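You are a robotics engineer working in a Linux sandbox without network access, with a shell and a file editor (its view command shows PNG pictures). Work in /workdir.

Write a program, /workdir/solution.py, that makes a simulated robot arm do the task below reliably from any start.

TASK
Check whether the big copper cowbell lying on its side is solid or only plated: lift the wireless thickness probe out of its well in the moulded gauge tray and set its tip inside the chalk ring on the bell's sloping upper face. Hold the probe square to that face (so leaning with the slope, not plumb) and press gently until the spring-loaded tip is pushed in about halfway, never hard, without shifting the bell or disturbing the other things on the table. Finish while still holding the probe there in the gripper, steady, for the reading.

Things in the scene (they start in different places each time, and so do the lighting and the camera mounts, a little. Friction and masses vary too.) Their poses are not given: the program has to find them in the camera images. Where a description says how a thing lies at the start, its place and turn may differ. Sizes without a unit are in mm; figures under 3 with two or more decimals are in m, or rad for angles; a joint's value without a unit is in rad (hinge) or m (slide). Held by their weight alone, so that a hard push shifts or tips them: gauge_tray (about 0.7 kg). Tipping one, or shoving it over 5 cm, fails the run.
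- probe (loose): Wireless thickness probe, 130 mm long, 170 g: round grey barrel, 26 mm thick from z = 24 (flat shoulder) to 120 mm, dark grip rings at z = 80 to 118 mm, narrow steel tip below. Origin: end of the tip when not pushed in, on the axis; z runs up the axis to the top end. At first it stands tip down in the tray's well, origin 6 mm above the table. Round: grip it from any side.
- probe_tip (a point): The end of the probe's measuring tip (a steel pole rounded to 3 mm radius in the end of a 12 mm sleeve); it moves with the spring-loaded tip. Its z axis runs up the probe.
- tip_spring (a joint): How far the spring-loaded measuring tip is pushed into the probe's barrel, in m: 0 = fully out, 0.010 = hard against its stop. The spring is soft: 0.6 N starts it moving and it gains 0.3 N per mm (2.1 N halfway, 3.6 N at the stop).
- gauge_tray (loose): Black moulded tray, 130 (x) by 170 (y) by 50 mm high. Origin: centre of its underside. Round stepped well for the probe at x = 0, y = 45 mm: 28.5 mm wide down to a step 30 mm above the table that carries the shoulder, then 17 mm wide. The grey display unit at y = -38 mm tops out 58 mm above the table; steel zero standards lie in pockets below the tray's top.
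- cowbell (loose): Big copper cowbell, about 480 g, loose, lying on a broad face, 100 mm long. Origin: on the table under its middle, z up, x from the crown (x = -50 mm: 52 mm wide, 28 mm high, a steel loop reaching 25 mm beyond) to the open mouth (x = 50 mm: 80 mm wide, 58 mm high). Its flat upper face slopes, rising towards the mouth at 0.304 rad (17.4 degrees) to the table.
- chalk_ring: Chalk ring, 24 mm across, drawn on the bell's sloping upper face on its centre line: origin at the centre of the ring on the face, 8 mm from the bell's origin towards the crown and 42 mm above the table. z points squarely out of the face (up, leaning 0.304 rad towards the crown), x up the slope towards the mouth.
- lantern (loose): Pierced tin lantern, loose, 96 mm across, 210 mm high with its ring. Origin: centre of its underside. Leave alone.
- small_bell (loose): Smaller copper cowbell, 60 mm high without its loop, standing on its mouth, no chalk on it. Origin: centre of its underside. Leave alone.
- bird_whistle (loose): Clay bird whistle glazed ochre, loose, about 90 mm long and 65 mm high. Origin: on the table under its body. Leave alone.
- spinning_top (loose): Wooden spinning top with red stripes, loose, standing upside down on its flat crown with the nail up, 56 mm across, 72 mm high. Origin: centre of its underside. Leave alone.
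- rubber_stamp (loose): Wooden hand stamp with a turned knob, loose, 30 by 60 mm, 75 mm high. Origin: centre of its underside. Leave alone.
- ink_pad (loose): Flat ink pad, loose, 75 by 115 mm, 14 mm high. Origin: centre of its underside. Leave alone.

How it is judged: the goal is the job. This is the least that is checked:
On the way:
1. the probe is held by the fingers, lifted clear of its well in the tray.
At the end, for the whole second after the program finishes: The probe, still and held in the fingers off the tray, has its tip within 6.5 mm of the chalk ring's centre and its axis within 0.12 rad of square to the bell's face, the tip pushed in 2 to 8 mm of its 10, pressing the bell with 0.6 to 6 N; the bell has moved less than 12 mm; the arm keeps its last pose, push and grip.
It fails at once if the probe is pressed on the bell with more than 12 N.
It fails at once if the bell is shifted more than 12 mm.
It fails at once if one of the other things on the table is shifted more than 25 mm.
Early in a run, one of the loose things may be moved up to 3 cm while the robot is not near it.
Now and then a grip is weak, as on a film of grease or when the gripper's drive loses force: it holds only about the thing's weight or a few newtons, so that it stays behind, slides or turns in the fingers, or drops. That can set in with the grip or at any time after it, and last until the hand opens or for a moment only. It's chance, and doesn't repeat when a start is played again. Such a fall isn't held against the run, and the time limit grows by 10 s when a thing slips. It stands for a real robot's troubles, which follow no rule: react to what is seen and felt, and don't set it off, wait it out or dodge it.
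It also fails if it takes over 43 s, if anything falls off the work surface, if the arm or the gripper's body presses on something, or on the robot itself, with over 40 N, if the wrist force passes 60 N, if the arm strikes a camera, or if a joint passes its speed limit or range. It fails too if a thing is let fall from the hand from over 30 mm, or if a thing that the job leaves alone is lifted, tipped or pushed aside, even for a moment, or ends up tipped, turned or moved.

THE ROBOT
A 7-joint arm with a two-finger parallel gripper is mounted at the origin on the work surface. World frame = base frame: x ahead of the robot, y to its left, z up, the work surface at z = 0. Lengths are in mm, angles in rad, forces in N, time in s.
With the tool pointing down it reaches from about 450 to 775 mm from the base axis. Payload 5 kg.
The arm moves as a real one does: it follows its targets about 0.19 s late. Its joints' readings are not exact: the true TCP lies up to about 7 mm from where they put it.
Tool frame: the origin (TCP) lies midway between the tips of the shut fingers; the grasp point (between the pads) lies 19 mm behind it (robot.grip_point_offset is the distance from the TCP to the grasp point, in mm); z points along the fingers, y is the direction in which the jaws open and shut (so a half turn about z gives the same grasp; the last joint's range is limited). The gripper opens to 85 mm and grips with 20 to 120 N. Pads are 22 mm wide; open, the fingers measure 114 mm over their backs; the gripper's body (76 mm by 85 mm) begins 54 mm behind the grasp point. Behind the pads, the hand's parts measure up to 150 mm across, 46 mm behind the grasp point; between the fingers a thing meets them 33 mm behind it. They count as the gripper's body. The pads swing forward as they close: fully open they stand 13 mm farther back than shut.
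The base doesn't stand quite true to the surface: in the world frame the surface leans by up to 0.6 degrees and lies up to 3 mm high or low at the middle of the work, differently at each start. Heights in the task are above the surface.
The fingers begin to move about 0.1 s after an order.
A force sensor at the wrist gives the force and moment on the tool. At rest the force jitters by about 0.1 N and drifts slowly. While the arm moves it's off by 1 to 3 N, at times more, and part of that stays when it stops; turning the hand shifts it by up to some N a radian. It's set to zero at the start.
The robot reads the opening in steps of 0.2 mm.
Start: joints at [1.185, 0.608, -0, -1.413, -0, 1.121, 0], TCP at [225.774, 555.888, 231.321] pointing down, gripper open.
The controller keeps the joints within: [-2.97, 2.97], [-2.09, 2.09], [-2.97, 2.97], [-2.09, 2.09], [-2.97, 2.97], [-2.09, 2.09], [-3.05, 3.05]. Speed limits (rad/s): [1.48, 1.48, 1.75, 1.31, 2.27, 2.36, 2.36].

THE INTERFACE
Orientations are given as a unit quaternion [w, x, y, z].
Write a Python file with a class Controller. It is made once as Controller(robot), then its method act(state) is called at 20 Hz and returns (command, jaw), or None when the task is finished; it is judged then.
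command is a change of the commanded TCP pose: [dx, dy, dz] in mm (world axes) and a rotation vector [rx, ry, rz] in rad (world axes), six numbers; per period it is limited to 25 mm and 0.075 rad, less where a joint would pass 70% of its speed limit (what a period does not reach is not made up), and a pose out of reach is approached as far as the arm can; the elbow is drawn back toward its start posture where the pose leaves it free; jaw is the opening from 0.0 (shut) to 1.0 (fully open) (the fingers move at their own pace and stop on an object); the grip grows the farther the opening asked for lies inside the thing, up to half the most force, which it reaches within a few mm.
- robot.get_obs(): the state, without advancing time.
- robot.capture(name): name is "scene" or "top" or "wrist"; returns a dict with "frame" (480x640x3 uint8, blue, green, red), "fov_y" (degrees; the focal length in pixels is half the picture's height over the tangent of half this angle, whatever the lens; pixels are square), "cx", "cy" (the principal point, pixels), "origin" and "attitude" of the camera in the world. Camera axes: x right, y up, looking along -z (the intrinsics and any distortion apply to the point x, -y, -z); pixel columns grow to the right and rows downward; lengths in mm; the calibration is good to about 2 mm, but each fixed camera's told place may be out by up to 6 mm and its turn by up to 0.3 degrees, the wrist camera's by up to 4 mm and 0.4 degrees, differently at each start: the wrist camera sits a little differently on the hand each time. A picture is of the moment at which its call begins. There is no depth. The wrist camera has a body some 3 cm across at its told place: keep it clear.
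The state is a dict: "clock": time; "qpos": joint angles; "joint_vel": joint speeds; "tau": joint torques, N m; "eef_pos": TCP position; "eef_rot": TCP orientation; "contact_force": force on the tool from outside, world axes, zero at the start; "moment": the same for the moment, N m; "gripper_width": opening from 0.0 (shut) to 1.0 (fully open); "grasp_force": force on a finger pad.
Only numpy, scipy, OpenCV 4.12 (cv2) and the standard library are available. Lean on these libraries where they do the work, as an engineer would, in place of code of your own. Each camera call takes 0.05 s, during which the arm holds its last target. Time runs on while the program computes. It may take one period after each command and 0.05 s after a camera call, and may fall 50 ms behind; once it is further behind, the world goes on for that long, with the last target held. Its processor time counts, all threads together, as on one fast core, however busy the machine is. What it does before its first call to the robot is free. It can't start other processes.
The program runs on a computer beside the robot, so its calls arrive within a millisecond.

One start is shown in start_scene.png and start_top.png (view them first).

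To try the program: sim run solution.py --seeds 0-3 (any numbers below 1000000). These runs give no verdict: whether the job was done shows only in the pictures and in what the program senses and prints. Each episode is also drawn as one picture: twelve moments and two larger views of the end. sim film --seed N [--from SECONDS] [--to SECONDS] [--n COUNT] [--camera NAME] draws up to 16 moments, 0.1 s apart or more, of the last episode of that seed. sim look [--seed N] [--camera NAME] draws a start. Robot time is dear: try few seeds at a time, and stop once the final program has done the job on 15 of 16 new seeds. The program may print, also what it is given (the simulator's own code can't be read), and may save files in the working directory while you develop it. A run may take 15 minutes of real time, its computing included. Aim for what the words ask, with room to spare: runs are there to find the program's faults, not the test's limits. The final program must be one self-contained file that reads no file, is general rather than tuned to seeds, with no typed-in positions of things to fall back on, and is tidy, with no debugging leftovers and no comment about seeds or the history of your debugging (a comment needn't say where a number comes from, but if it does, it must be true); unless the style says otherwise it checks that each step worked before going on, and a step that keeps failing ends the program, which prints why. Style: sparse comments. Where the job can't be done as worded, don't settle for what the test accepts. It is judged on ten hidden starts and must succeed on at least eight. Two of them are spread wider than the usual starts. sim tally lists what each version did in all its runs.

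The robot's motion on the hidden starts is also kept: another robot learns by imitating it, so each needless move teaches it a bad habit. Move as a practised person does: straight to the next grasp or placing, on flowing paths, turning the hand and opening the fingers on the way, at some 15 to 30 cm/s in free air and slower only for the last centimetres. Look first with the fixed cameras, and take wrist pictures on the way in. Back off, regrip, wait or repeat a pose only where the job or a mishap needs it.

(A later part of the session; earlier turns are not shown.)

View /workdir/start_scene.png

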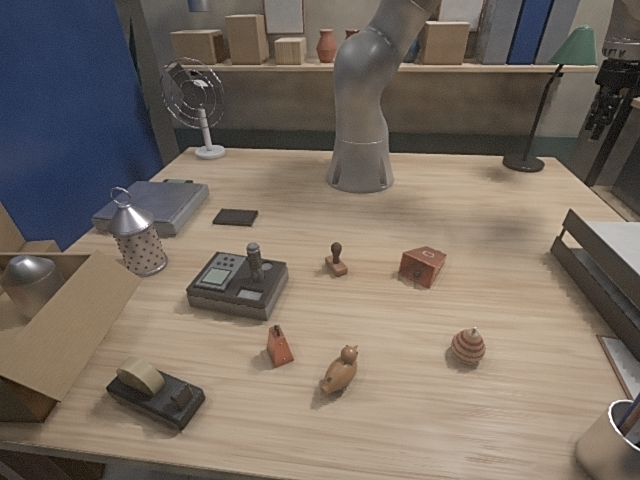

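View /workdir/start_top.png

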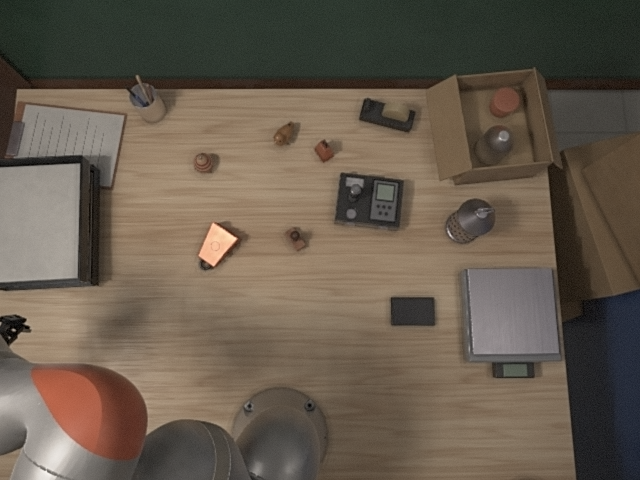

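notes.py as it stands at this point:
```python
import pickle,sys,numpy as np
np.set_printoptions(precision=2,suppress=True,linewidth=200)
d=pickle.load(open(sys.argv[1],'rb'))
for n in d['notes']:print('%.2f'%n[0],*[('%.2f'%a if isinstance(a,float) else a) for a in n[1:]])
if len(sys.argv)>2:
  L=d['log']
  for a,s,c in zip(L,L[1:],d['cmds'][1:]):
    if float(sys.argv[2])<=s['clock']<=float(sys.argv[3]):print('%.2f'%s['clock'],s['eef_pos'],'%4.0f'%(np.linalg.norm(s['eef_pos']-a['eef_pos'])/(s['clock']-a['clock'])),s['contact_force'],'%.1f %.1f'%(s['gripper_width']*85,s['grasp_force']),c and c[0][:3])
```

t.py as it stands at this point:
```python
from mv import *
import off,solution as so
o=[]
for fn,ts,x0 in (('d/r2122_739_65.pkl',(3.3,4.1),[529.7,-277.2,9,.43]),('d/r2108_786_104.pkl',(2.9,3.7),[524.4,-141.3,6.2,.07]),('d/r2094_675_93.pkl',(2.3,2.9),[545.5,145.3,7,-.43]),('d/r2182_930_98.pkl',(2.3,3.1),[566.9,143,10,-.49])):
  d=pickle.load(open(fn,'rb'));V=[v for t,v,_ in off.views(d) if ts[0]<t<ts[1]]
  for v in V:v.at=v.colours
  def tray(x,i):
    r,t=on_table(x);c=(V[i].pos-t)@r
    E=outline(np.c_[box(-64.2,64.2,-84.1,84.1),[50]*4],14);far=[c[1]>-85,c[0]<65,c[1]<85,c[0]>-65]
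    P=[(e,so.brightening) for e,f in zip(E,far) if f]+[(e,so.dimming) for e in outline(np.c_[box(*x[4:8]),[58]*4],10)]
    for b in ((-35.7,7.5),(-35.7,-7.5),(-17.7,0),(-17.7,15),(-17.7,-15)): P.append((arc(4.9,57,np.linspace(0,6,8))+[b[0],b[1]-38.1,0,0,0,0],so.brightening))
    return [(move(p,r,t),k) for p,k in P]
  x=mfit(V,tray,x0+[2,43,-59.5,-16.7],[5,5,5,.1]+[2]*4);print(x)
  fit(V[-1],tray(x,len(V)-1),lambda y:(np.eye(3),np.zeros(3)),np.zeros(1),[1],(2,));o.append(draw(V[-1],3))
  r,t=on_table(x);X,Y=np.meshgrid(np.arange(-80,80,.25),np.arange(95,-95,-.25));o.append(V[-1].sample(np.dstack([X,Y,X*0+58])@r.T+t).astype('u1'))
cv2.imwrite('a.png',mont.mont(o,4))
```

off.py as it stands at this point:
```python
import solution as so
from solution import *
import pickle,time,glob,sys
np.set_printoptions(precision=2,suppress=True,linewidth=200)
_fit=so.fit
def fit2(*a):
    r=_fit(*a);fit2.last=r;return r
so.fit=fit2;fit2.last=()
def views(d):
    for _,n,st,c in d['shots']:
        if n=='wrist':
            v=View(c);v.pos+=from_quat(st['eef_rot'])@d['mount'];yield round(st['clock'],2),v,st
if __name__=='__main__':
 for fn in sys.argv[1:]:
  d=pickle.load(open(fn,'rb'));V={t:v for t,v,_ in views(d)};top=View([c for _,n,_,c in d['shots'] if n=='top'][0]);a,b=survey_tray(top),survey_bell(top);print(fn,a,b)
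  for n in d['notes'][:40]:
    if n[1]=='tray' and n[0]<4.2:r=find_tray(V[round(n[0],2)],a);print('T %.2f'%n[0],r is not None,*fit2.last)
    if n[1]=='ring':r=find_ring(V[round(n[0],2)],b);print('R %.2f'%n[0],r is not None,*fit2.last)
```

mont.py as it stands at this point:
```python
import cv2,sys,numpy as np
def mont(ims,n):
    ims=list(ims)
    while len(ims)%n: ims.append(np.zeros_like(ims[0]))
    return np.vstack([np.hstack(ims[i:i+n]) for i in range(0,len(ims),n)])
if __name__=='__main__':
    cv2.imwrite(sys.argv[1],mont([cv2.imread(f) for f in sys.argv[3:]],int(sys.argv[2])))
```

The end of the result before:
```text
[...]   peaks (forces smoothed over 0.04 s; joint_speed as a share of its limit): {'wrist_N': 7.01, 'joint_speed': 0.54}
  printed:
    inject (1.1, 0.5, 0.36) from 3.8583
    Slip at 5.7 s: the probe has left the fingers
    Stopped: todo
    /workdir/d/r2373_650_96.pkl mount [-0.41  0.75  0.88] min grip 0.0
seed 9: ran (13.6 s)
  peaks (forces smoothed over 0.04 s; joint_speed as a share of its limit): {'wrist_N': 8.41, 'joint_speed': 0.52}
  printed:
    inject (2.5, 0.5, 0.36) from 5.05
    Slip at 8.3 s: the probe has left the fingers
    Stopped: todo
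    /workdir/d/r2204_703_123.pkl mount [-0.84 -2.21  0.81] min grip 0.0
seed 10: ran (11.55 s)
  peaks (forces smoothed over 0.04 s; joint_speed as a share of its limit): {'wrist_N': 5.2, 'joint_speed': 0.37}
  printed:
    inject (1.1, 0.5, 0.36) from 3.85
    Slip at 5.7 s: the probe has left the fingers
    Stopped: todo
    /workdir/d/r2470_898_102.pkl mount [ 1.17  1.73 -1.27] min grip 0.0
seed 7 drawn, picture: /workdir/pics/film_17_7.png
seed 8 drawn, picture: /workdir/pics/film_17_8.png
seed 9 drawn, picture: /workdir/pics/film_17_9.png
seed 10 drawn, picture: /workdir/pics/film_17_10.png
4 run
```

```bash
cd /workdir; python3 notes.py d/r1907_954_206.pkl 4.0 5.4 | head -80; python3 notes.py d/r1907_954_206.pkl 10.2 11.2 | tail -18; cat > t.py <<'E'
import pickle,cv2,mont
o=[]
for fn in ('d/r2373_650_96.pkl','d/r2204_703_123.pkl','d/r2470_898_102.pkl'):
    S=pickle.load(open(fn,'rb'))['shots'];o+=[S[i][3]['frame'] for i in(-9,-3,-2,-1)]
cv2.imwrite('a.png',mont.mont(o,4))
S=pickle.load(open('d/r1907_954_206.pkl','rb'))['shots'];o=[]
for _,n,st,c in S:
    if 4.2<st['clock']<13:
        im=c['frame'][60:,170:450].copy();cv2.putText(im,'%.2f'%st['clock'],(0,25),0,.8,(255,255,255),2);o.append(im)
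cv2.imwrite('b.png',mont.mont(o,8))
E
python3 t.py; python3 off.py d/r2122_739_117.pkl
```

View /workdir/a.png

View /workdir/b.png

```text
2.40 tray True [507.47 -81.27   8.37  -0.29]
2.60 tray True [507.77 -82.19   7.38  -0.29]
2.80 tray True [508.52 -82.05   7.77  -0.29]
3.00 tray True [509.06 -82.13   7.69  -0.29]
3.20 tray True [509.26 -82.19   7.74  -0.29]
3.40 tray True [509.38 -82.17   7.69  -0.29]
4.55 hold [  0.29  -0.14 -18.84   0.31   0.01] 0
4.75 hold [  2.84  -0.11 -10.93   0.31   0.01] 0
7.55 hold [ -1.21  -0.18 -18.19   0.31   0.01] 0
7.85 hold [ -1.21  -0.18 -18.22   0.31   0.01] 0
8.15 hold [ -1.2   -0.19 -18.14   0.32   0.01] 0
8.45 hold [ -1.16  -0.13 -18.3    0.31   0.  ] 0
8.75 hold [ -1.14  -0.11 -18.38   0.31   0.  ] 0
10.70 hold [ -1.08  -0.18 -18.36   0.31   0.01] 0
10.90 hold [ 1.65 -0.23 -9.73  0.32  0.01] 0
11.30 hold [ 5.81 -0.23  3.64  0.32  0.  ] 1
11.35 hold [ 5.74 -0.2   3.8   0.32  0.  ] 2
11.35 tray True [509.14 -82.59   7.92  -0.29]
11.65 hold [ 5.75 -0.24  3.79  0.32  0.  ] 2
11.95 hold [ 5.76 -0.23  3.76  0.32  0.  ] 2
12.25 hold [ 5.77 -0.24  3.77  0.32  0.  ] 2
12.55 hold [ 5.76 -0.24  3.78  0.32  0.  ] 2
12.85 hold [ 5.76 -0.24  3.77  0.32  0.  ] 2
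13.15 hold [ 5.77 -0.23  3.7   0.31  0.  ] 2
13.45 hold [ 5.78 -0.17  3.51  0.3   0.  ] 2
15.40 hold [ -0.6   -0.17 -18.35   0.31  -0.  ] 0
15.60 hold [ -0.66  -0.15 -18.17   0.32  -0.  ] 0
15.95 hold [ -0.69  -0.23 -18.06   0.32   0.  ] 0
16.30 hold [ -0.69  -0.2  -18.06   0.32   0.  ] 0
16.65 hold [ -0.49  -0.14 -18.76   0.3   -0.  ] 0
16.85 hold [ -0.53  -0.18 -18.68   0.31  -0.  ] 0
16.85 ring True [539.72 253.1   50.59   0.45]
17.05 hold [ -0.58  -0.21 -18.56   0.31  -0.  ] 0
17.05 ring True [539.85 251.37  54.96   0.44]
17.25 hold [ -0.64  -0.29 -18.33   0.32   0.  ] 0
17.25 ring True [539.45 251.91  55.79   0.44]
17.45 hold [ -0.67  -0.22 -18.26   0.32  -0.01] 0
17.45 ring True [538.94 252.57  53.22   0.44]
17.65 hold [ -0.67  -0.23 -18.24   0.32  -0.01] 0
17.65 ring True [538.82 252.61  52.02   0.43]
17.85 hold [ -0.65  -0.23 -18.25   0.32  -0.01] 0
17.85 ring True [538.93 252.82  53.42   0.44]
18.05 hold [ -0.66  -0.22 -18.28   0.32  -0.01] 0
18.05 ring True [539.05 253.    54.17   0.44]
20.60 hold [ -0.67  -0.22 -18.28   0.32  -0.01] 0
20.60 ring True [539.15 253.26  54.03   0.44]
20.60 end [-0.59 -0.95 -7.03] True
4.00 [515.03 -38.35 101.47]   19 [ 0.21 -1.15 -0.47] 61.1 0.0 [0. 0. 0.]
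4.05 [515.1  -38.32 100.9 ]   11 [ 0.11 -1.04 -0.61] 55.3 0.0 [0. 0. 0.]
4.10 [515.16 -38.29 100.53]    8 [-0.12 -1.18 -0.4 ] 48.1 0.0 [0. 0. 0.]
4.15 [515.17 -38.26 100.3 ]    5 [-0.18 -1.09 -0.36] 40.5 0.0 [0. 0. 0.]
4.20 [515.19 -38.26 100.18]    2 [-0.01 -1.25 -0.16] 33.1 0.0 [0. 0. 0.]
4.25 [515.19 -38.27 100.09]    2 [0.39 0.65 0.97] 25.5 3.7 [0. 0. 0.]
4.30 [515.26 -38.31 100.2 ]    3 [-0.19 -1.81  5.43] 24.4 58.4 [0. 0. 0.]
4.35 [515.26 -38.31 100.19]    0 [-0.19 -2.    6.09] 24.4 58.5 [0.   0.   0.75]
4.45 [515.29 -38.33 100.15]    1 [-0.24 -1.93  2.85] 24.4 59.2 [0.   0.   1.71]
4.50 [515.25 -38.34 100.18]    1 [ 0.15 -1.67 -1.17] 24.6 45.4 [0.   0.   3.14]
4.55 [515.23 -38.28 100.44]    5 [-0.   -0.98 -1.48] 25.3 7.8 [ 0.    0.   11.32]
4.65 [515.19 -38.26 102.55]   21 [ 0.01 -1.27 -0.95] 25.5 3.9 [0.   0.   8.09]
4.70 [515.13 -38.23 104.67]   42 [-0.02 -1.58 -2.43] 25.5 3.7 [0.   0.   9.35]
4.75 [515.08 -38.23 108.89]   84 [-0.09 -1.21 -2.15] 25.5 3.3 [ 0.    0.   16.64]
4.85 [515.33 -38.24 121.04]  122 [ 0.05 -1.36 -0.1 ] 25.5 2.1 [0.   0.   3.19]
4.90 [515.31 -38.21 127.41]  127 [-0.64 -1.61 -2.32] 25.3 2.8 [0.   0.   0.35]
4.95 [515.36 -38.21 134.95]  151 [ 0.07 -1.35  0.37] 24.6 3.0 [ 0.    0.   -0.07]
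5.00 [515.5  -38.23 141.66]  134 [ 0.21 -1.27  3.76] 20.2 3.8 [ 0.    0.   -0.01]
5.05 [515.55 -38.26 146.46]   96 [-0.08 -0.85  0.94] 14.8 0.0 [0. 0. 0.]
5.10 [515.48 -38.24 149.53]   61 [-0.08 -0.68  0.8 ] 9.0 0.0 [0. 0. 0.]
5.15 [515.42 -38.24 151.47]   39 [ 0.12 -1.46  0.17] 8.5 0.0 [0. 0. 0.]
5.20 [515.36 -38.23 152.67]   24 [-0.1  -1.21  0.18] 8.5 0.0 [0. 0. 0.]
5.25 [515.31 -38.23 153.38]   14 [ 0.13 -1.34 -0.  ] 8.5 0.0 [0. 0. 0.]
5.30 [515.29 -38.26 153.8 ]    8 [-0.09 -1.28 -0.15] 14.3 0.0 [0. 0. 0.]
5.35 [515.27 -38.24 154.07]    5 [-0.22 -1.38 -0.28] 21.7 0.0 [0. 0. 0.]
5.40 [515.25 -38.23 154.22]    3 [-0.01 -1.16 -0.18] 29.1 0.0 [0. 0. 0.]
10.20 [516.08 -38.37  99.9 ]    0 [-0.11 -1.23 -0.33] 55.3 0.0 [0. 0. 0.]
10.25 [516.09 -38.37  99.9 ]    0 [-0.03 -1.08 -0.31] 48.1 0.0 [0. 0. 0.]
10.30 [516.1  -38.36  99.91]    0 [ 0.08 -1.24 -0.14] 40.5 0.0 [0. 0. 0.]
10.35 [516.08 -38.35  99.89]    1 [-0.03 -1.01 -0.22] 33.1 0.0 [0. 0. 0.]
10.40 [516.08 -38.36  99.9 ]    0 [-0.01 -1.83  0.06] 25.5 0.6 [0. 0. 0.]
10.45 [516.14 -38.4  100.02]    3 [ 0.24 -1.49  3.67] 24.4 58.5 [0. 0. 0.]
10.50 [516.13 -38.4  100.01]    0 [ 0.04 -1.51  3.78] 24.4 58.5 [0.   0.   0.75]
10.60 [516.14 -38.37 100.02]    0 [ 0.13 -1.51  3.69] 24.4 58.6 [0.   0.   1.71]
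10.65 [516.13 -38.4  100.04]    1 [ 0.15 -1.71 -0.  ] 24.4 58.5 [0.   0.   3.15]
10.70 [516.07 -38.38 100.31]    5 [-0.14 -0.93 -2.4 ] 25.1 18.8 [ 0.    0.   11.35]
10.80 [516.05 -38.37 102.45]   21 [-0.25 -1.31 -1.08] 25.5 4.7 [0.   0.   8.11]
10.85 [515.96 -38.38 104.57]   43 [-0.44 -0.95 -2.48] 25.5 4.4 [0.   0.   9.37]
10.90 [515.93 -38.35 108.81]   85 [-0.17 -1.16 -2.03] 25.5 3.9 [ 0.    0.   16.68]
11.00 [516.19 -38.38 121.02]  122 [ 0.98 -0.75 -0.14] 25.5 2.5 [0.  0.  3.2]
11.05 [516.14 -38.39 127.34]  127 [-0.08 -0.43 -3.94] 23.1 58.9 [0.   0.   0.37]
11.10 [516.2  -38.36 134.9 ]  151 [-0.04 -0.71 -1.84] 23.1 58.9 [ 0.    0.   -0.05]
11.15 [516.35 -38.36 141.59]  134 [-0.2  -0.98 -0.65] 23.1 58.9 [0. 0. 0.]
11.20 [516.38 -38.39 146.39]   96 [-0.49 -1.05 -0.03] 23.1 58.9 [0. 0. 0.]
d/r2122_739_117.pkl [ 524.   -266.      0.      0.44] [510.04 271.84  42.    -0.1 ]
T 3.00 True [ 527.41 -277.2     9.      0.44] [1.   0.95 0.92]
T 3.20 True [ 528.29 -277.39    9.42    0.44] [1.   0.95 0.88]
T 3.40 True [ 528.92 -277.9     9.18    0.44] [1.   0.95 0.92]
T 3.60 True [ 529.45 -278.09    8.91    0.43] [1.   0.95 0.92]
T 3.80 True [ 529.76 -278.22    8.99    0.43] [1.   0.95 0.86]
T 4.00 True [ 529.77 -278.26    8.88    0.43] [1.   0.97 0.83]
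R 7.70 True [523.78 264.51  50.84  -0.15] [0.69 1.   1.  ]
R 7.90 True [524.21 264.32  53.97  -0.15] [1. 1. 1.]
R 8.10 False [523.18 265.47  52.53  -0.14] [0.5 1.  1. ]
R 8.30 False [524.15 265.62  53.99  -0.15] [0.33 0.94 1.  ]
R 8.50 False [524.06 265.74  53.49  -0.15] [0.33 1.   1.  ]
R 8.70 False [524.27 265.78  52.97  -0.14] [0.25 0.94 1.  ]
R 8.90 False [524.01 265.87  52.09  -0.14] [0.25 1.   1.  ]
R 11.75 True [524.39 265.82  51.61  -0.14] [0.67 0.88 1.  ]
```

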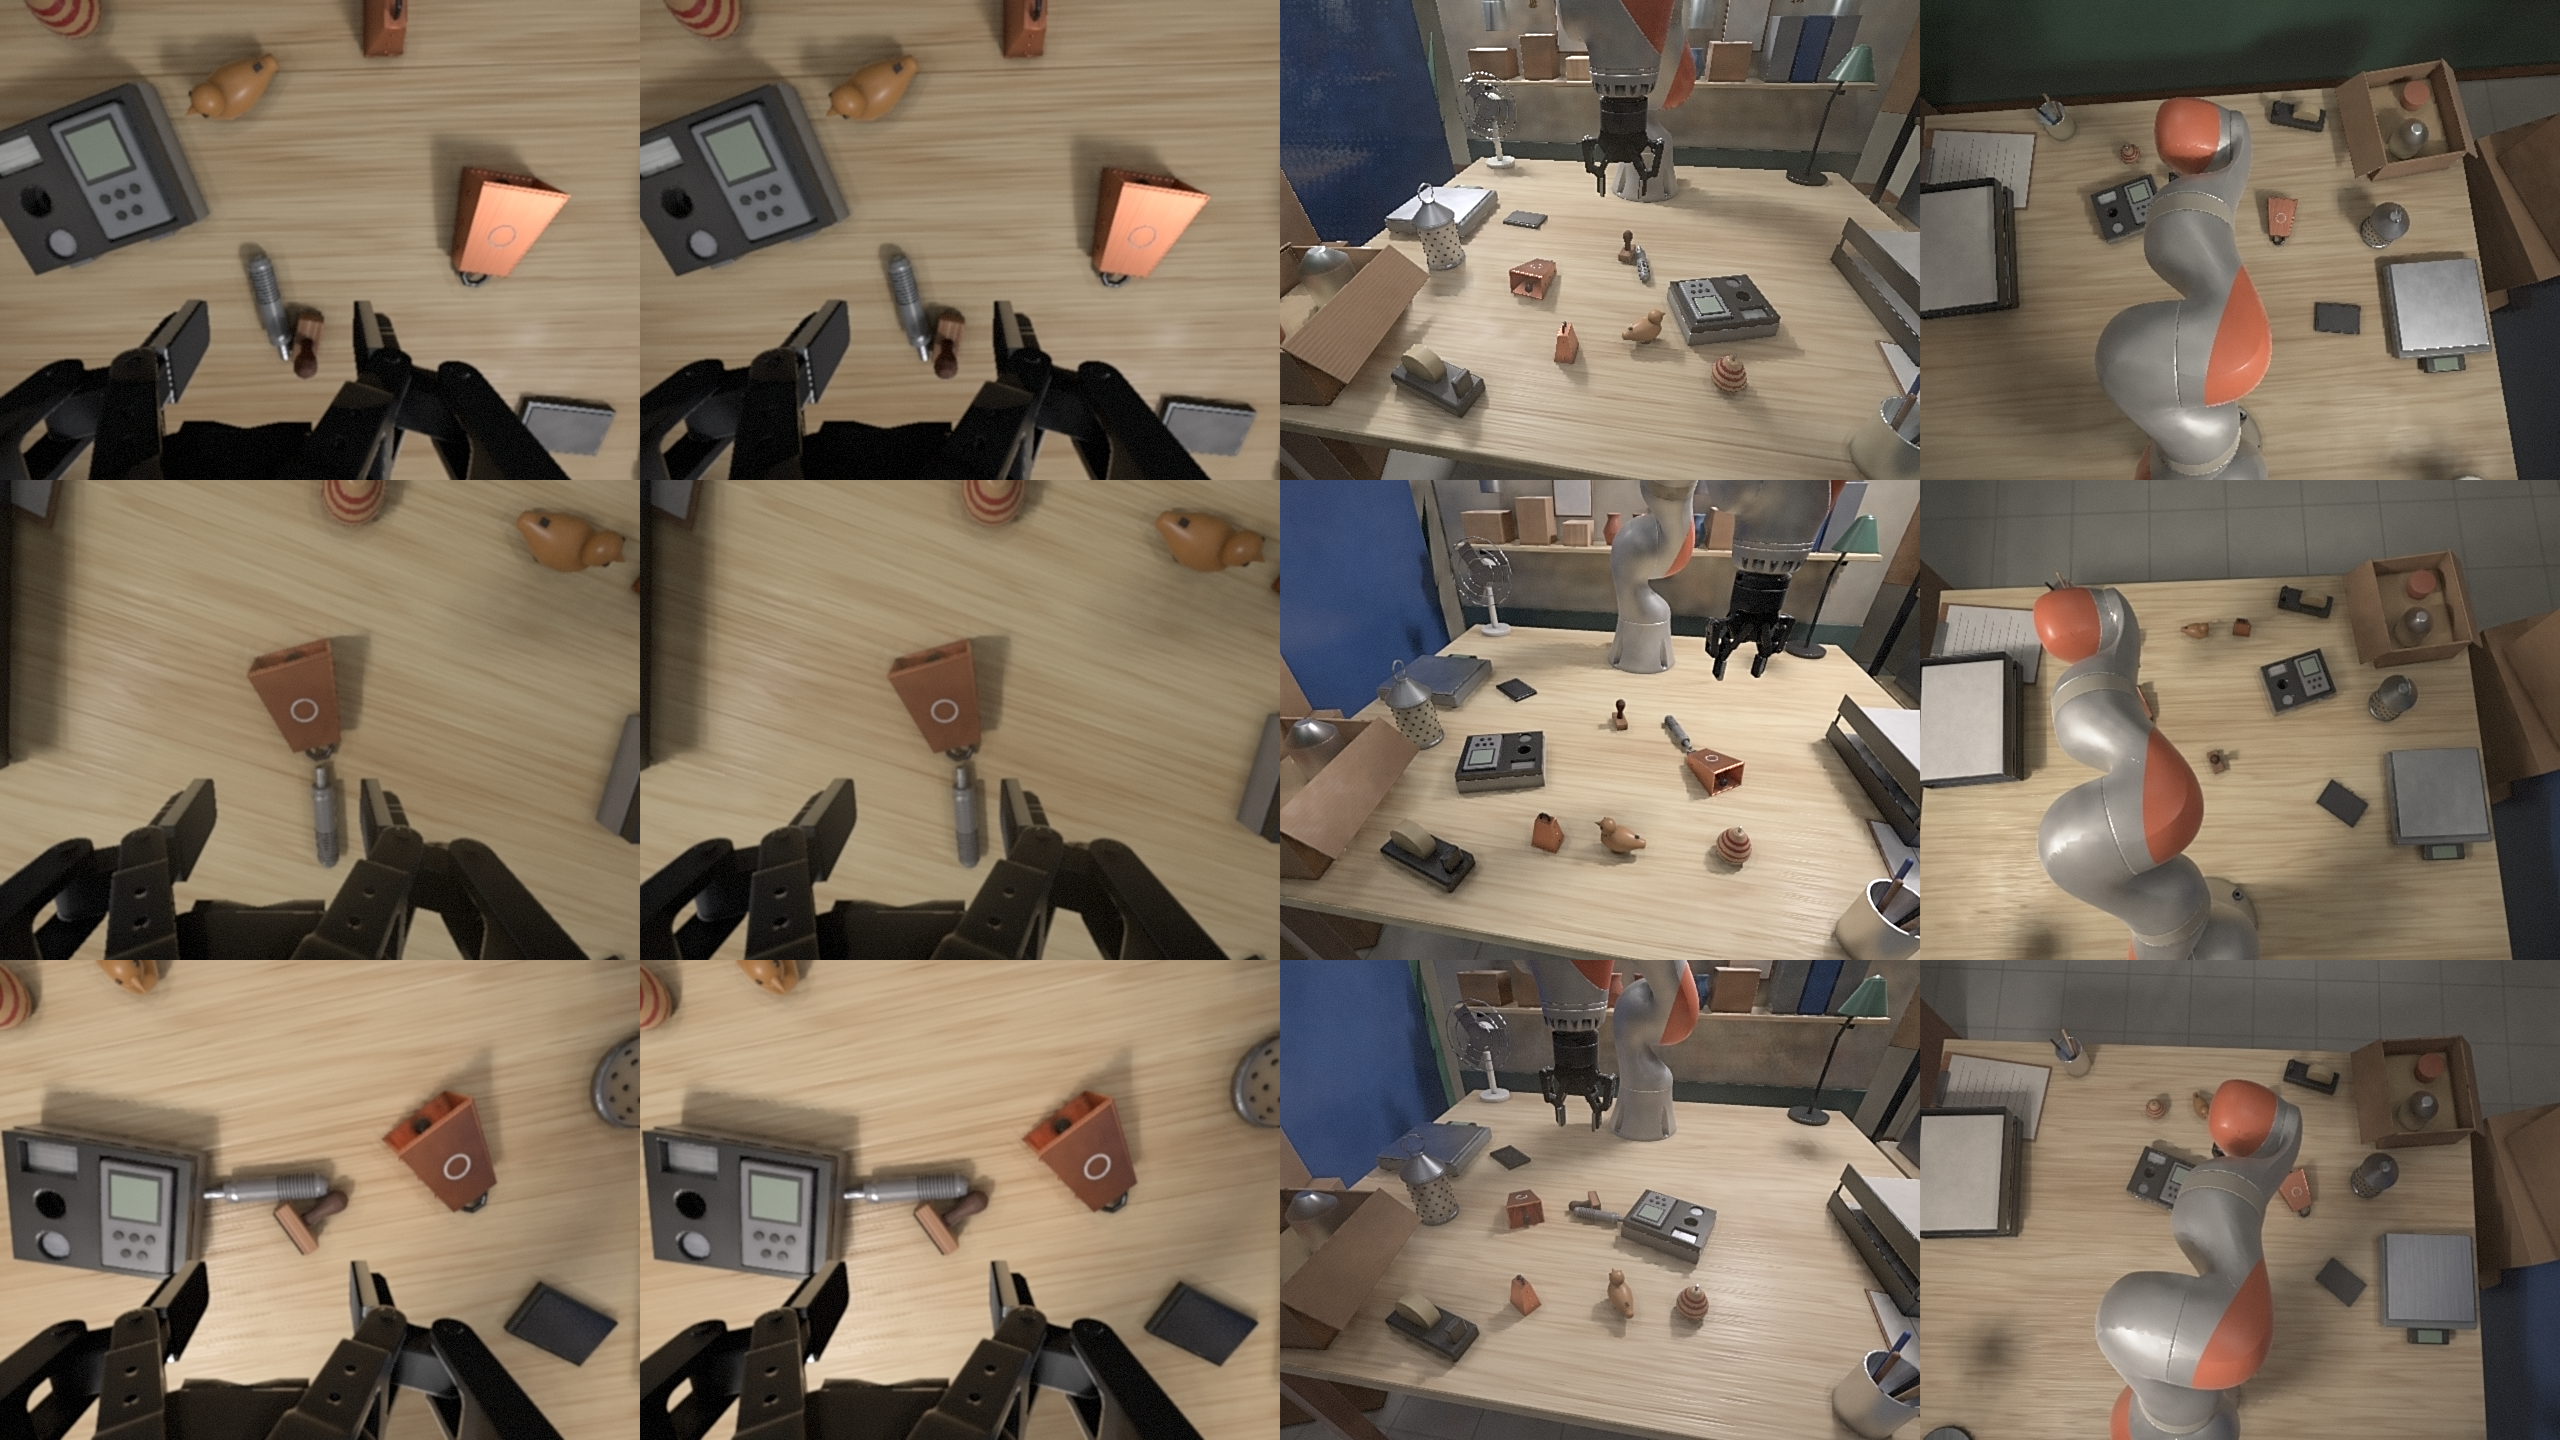

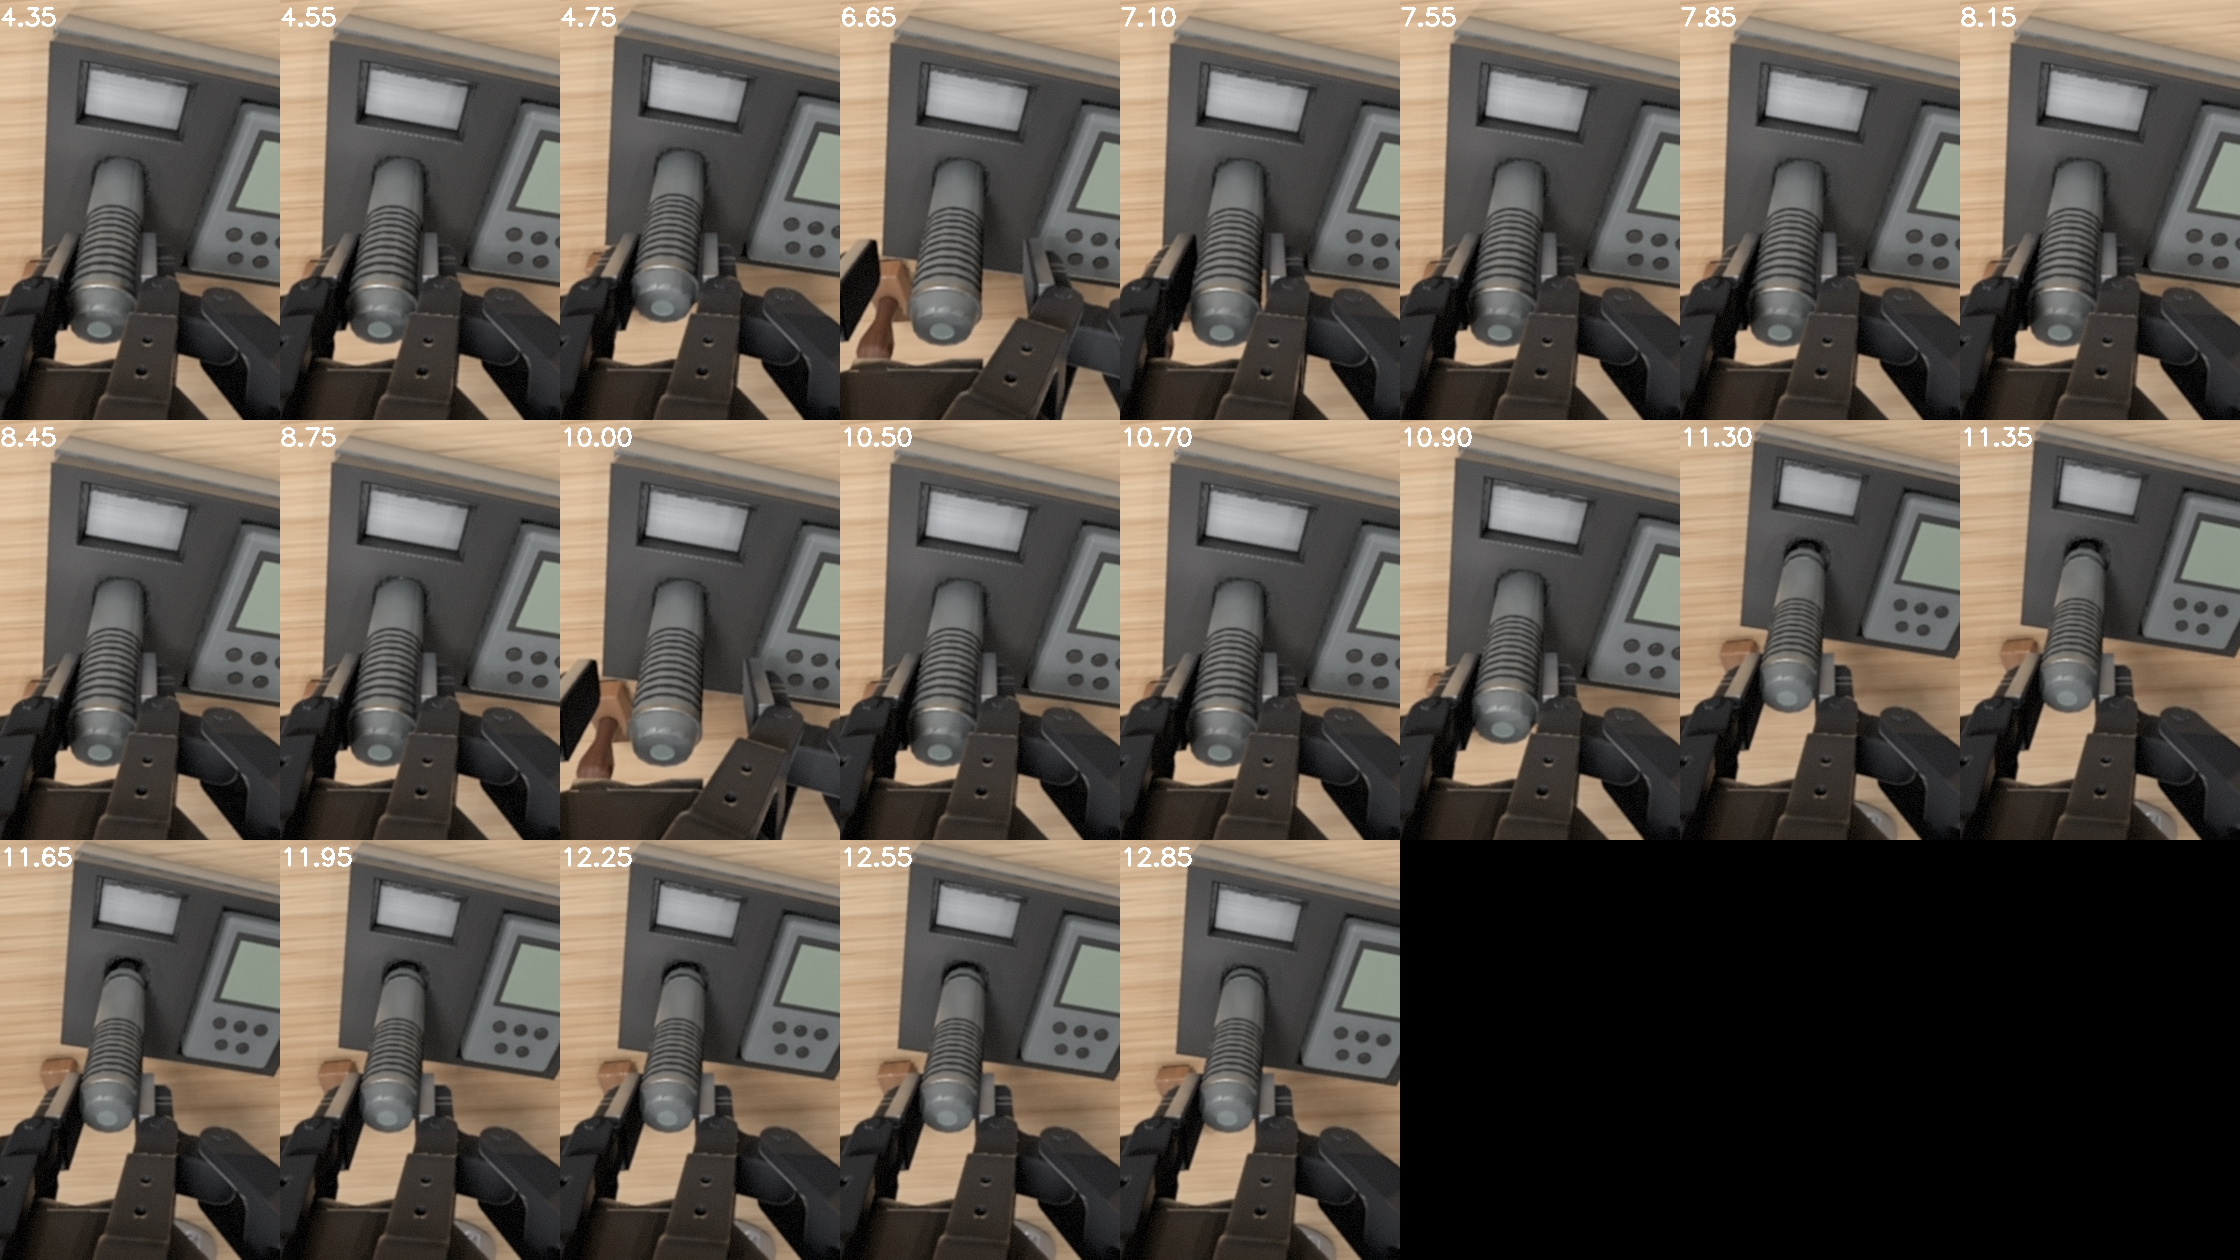

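```bash
cd /workdir; cat > t.py <<'E'
from off import *
import mont
o=[]
for fn in ['d/r2122_739_117.pkl','d/r2107_749_114.pkl','d/r1907_954_206.pkl','d/r2476_913_103.pkl','d/r2099_852_100.pkl']:
  d=pickle.load(open(fn,'rb'));V={t:v for t,v,_ in views(d)};N=[n for n in d['notes'] if n[1]=='ring'];ring=N[-1][3];print(fn)
  for n in N[2:]:
    v=V[round(n[0],2)];row=[]
    for w in ((1,0,-.7),(1,0,-1.2),(0,-.7,-.7),None):
      def k(p):
        if w is None:
            return ridge(cv2.blur(2*p[...,0]-1.4*p[...,2],(3,1)),6)*0+np.linalg.norm(ridge(cv2.blur(p,(3,1)),6),axis=2)*1.5*(ridge(cv2.blur(p[...,0]-p[...,2],(5,1)),6)>0)
        return ridge(cv2.blur((2*p@np.float32(w)),(3,1)),6)
      x,m=fit(v,[(CHALK,k)]+[(s,edge) for s in BELL_SIDES],face_of,ring+[1,1,0,0],[8,8,5,.1],(5,3,2));row+=[x[:3].round(1),'%.2f |'%m[0]]
    print(*row)
  for n in (N[3],N[-1]):
    v=V[round(n[0],2)];o.append(cv2.resize(cv2.getRectSubPix(v.img,(120,120),tuple(v.project(ring[:3]))),None,fx=3,fy=3,interpolation=cv2.INTER_CUBIC))
cv2.imwrite('a.png',mont.mont(o,4))
E
python3 t.py
```

View /workdir/a.png

```text
d/r2122_739_117.pkl
[521.2 266.   49.9] 0.44 | [521.6 265.9  50.6] 0.03 | [523.5 265.5  52.3] 1.00 | [526.5 264.6  57.1] 0.50 |
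[520.9 266.4  49.7] 0.50 | [522.6 266.   52.1] 0.16 | [523.5 265.8  52.7] 1.00 | [523.  265.9  52.6] 0.72 |
[521.1 266.5  49.5] 0.41 | [522.9 266.   52.2] 0.22 | [523.6 265.9  52.5] 1.00 | [523.5 265.9  52.6] 0.75 |
[527.5 265.   57.3] 0.19 | [523.5 266.   52.1] 0.72 | [523.7 265.9  52.1] 0.94 | [523.7 265.9  52.2] 0.94 |
[522.6 266.2  50.7] 0.34 | [523.5 266.   51.5] 0.84 | [523.8 265.9  51.6] 0.84 | [523.7 265.9  51.7] 0.91 |
[522.9 266.2  50. ] 0.50 | [523.5 266.   50.9] 0.50 | [523.8 265.9  51. ] 0.47 | [523.8 265.9  51.1] 0.41 |
d/r2107_749_114.pkl
[559.6 253.   54.2] 0.44 | [560.1 252.4  55.3] 0.97 | [560.1 252.2  55.5] 1.00 | [560.1 252.2  55.5] 1.00 |
[559.7 253.4  53.9] 0.62 | [559.9 252.8  54.8] 1.00 | [560.  252.6  55.6] 1.00 | [560.1 252.6  55.6] 1.00 |
[559.7 253.4  53.8] 0.72 | [560.  252.9  54.5] 1.00 | [560.2 252.6  55.1] 0.97 | [560.2 252.6  55.1] 1.00 |
[559.6 253.5  53.1] 0.72 | [560.1 252.8  54.2] 0.94 | [560.3 252.6  54.9] 0.91 | [560.4 252.6  54.9] 0.91 |
[559.7 253.3  53.2] 0.88 | [560.  253.   53.6] 0.91 | [560.1 252.7  54.6] 0.62 | [560.2 252.9  54. ] 0.88 |
[559.8 253.2  52.8] 0.59 | [560.  253.1  53. ] 0.62 | [560.4 252.6  54.3] 0.38 | [560.1 253.   53.4] 0.53 |
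d/r1907_954_206.pkl
[539.4 251.9  55.7] 1.00 | [541.4 252.4  58.5] 0.53 | [543.  252.7  61.9] 0.38 | [539.5 252.   55.7] 1.00 |
[538.9 252.6  53. ] 1.00 | [541.3 253.5  58.3] 0.62 | [542.2 253.7  59.2] 0.44 | [539.  252.6  53.1] 1.00 |
[538.8 252.6  52. ] 1.00 | [541.3 253.6  57.6] 0.59 | [542.2 254.   59.3] 0.38 | [538.9 252.6  52.3] 1.00 |
[538.9 252.8  53.5] 1.00 | [541.4 254.   58.6] 0.53 | [542.2 254.3  59.8] 0.44 | [539.  252.8  53.5] 1.00 |
[539.  253.   54.1] 0.88 | [541.4 254.   57.7] 0.47 | [541.8 254.2  58.2] 0.38 | [539.1 253.   54.1] 0.91 |
[539.2 253.3  54.1] 0.69 | [541.5 254.3  57. ] 0.47 | [541.8 254.5  57.6] 0.53 | [539.2 253.3  54.1] 0.72 |
d/r2476_913_103.pkl
[ 579.7 -192.8   52.7] 1.00 | [ 580.  -192.9   53.2] 1.00 | [ 580.5 -193.    54.1] 0.97 | [ 580.4 -193.    54. ] 0.97 |
[ 579.8 -192.8   52.5] 1.00 | [ 580.2 -192.9   53. ] 1.00 | [ 580.7 -193.1   54. ] 1.00 | [ 580.6 -193.    53.8] 1.00 |
[ 579.9 -192.9   52.4] 1.00 | [ 580.2 -192.9   52.6] 1.00 | [ 580.7 -193.1   53.4] 0.94 | [ 580.4 -193.    53. ] 0.91 |
[ 579.9 -192.8   52.2] 0.94 | [ 580.2 -192.9   52.6] 1.00 | [ 580.7 -193.1   53.2] 0.88 | [ 580.5 -193.    53.2] 0.91 |
[ 580.  -192.9   52. ] 0.94 | [ 580.2 -193.    52.4] 0.94 | [ 580.8 -193.1   53.2] 0.78 | [ 580.6 -193.1   52.9] 0.84 |
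[ 579.9 -193.    51.6] 0.59 | [ 580.2 -193.2   52. ] 0.66 | [ 580.6 -193.3   52.5] 0.66 | [ 580.6 -193.3   52.5] 0.69 |
d/r2099_852_100.pkl
[ 534.9 -221.2   51.7] 1.00 | [ 535.1 -221.3   51.8] 1.00 | [ 536.7 -222.2   54.3] 0.75 | [ 534.7 -221.1   51.7] 0.94 |
[ 535.5 -220.9   56.2] 1.00 | [ 535.7 -221.    56.5] 0.97 | [ 537.8 -222.2   60.2] 0.50 | [ 535.4 -220.9   56.2] 0.94 |
[ 535.5 -221.1   55.5] 1.00 | [ 535.6 -221.2   55.9] 1.00 | [ 537.7 -222.4   60. ] 0.53 | [ 535.3 -221.    55.4] 1.00 |
[ 535.6 -221.1   55.2] 1.00 | [ 535.7 -221.2   55.5] 0.97 | [ 538.1 -222.5   59.2] 0.62 | [ 535.5 -221.1   55.2] 1.00 |
[ 535.5 -221.2   54.5] 0.88 | [ 535.7 -221.3   54.7] 0.78 | [ 538.1 -222.7   58.5] 0.44 | [ 535.4 -221.1   54.5] 0.88 |
[ 535.5 -221.5   54.1] 0.62 | [ 535.5 -221.5   54. ] 0.62 | [ 537.9 -222.9   57. ] 0.44 | [ 535.5 -221.5   54. ] 0.62 |
```

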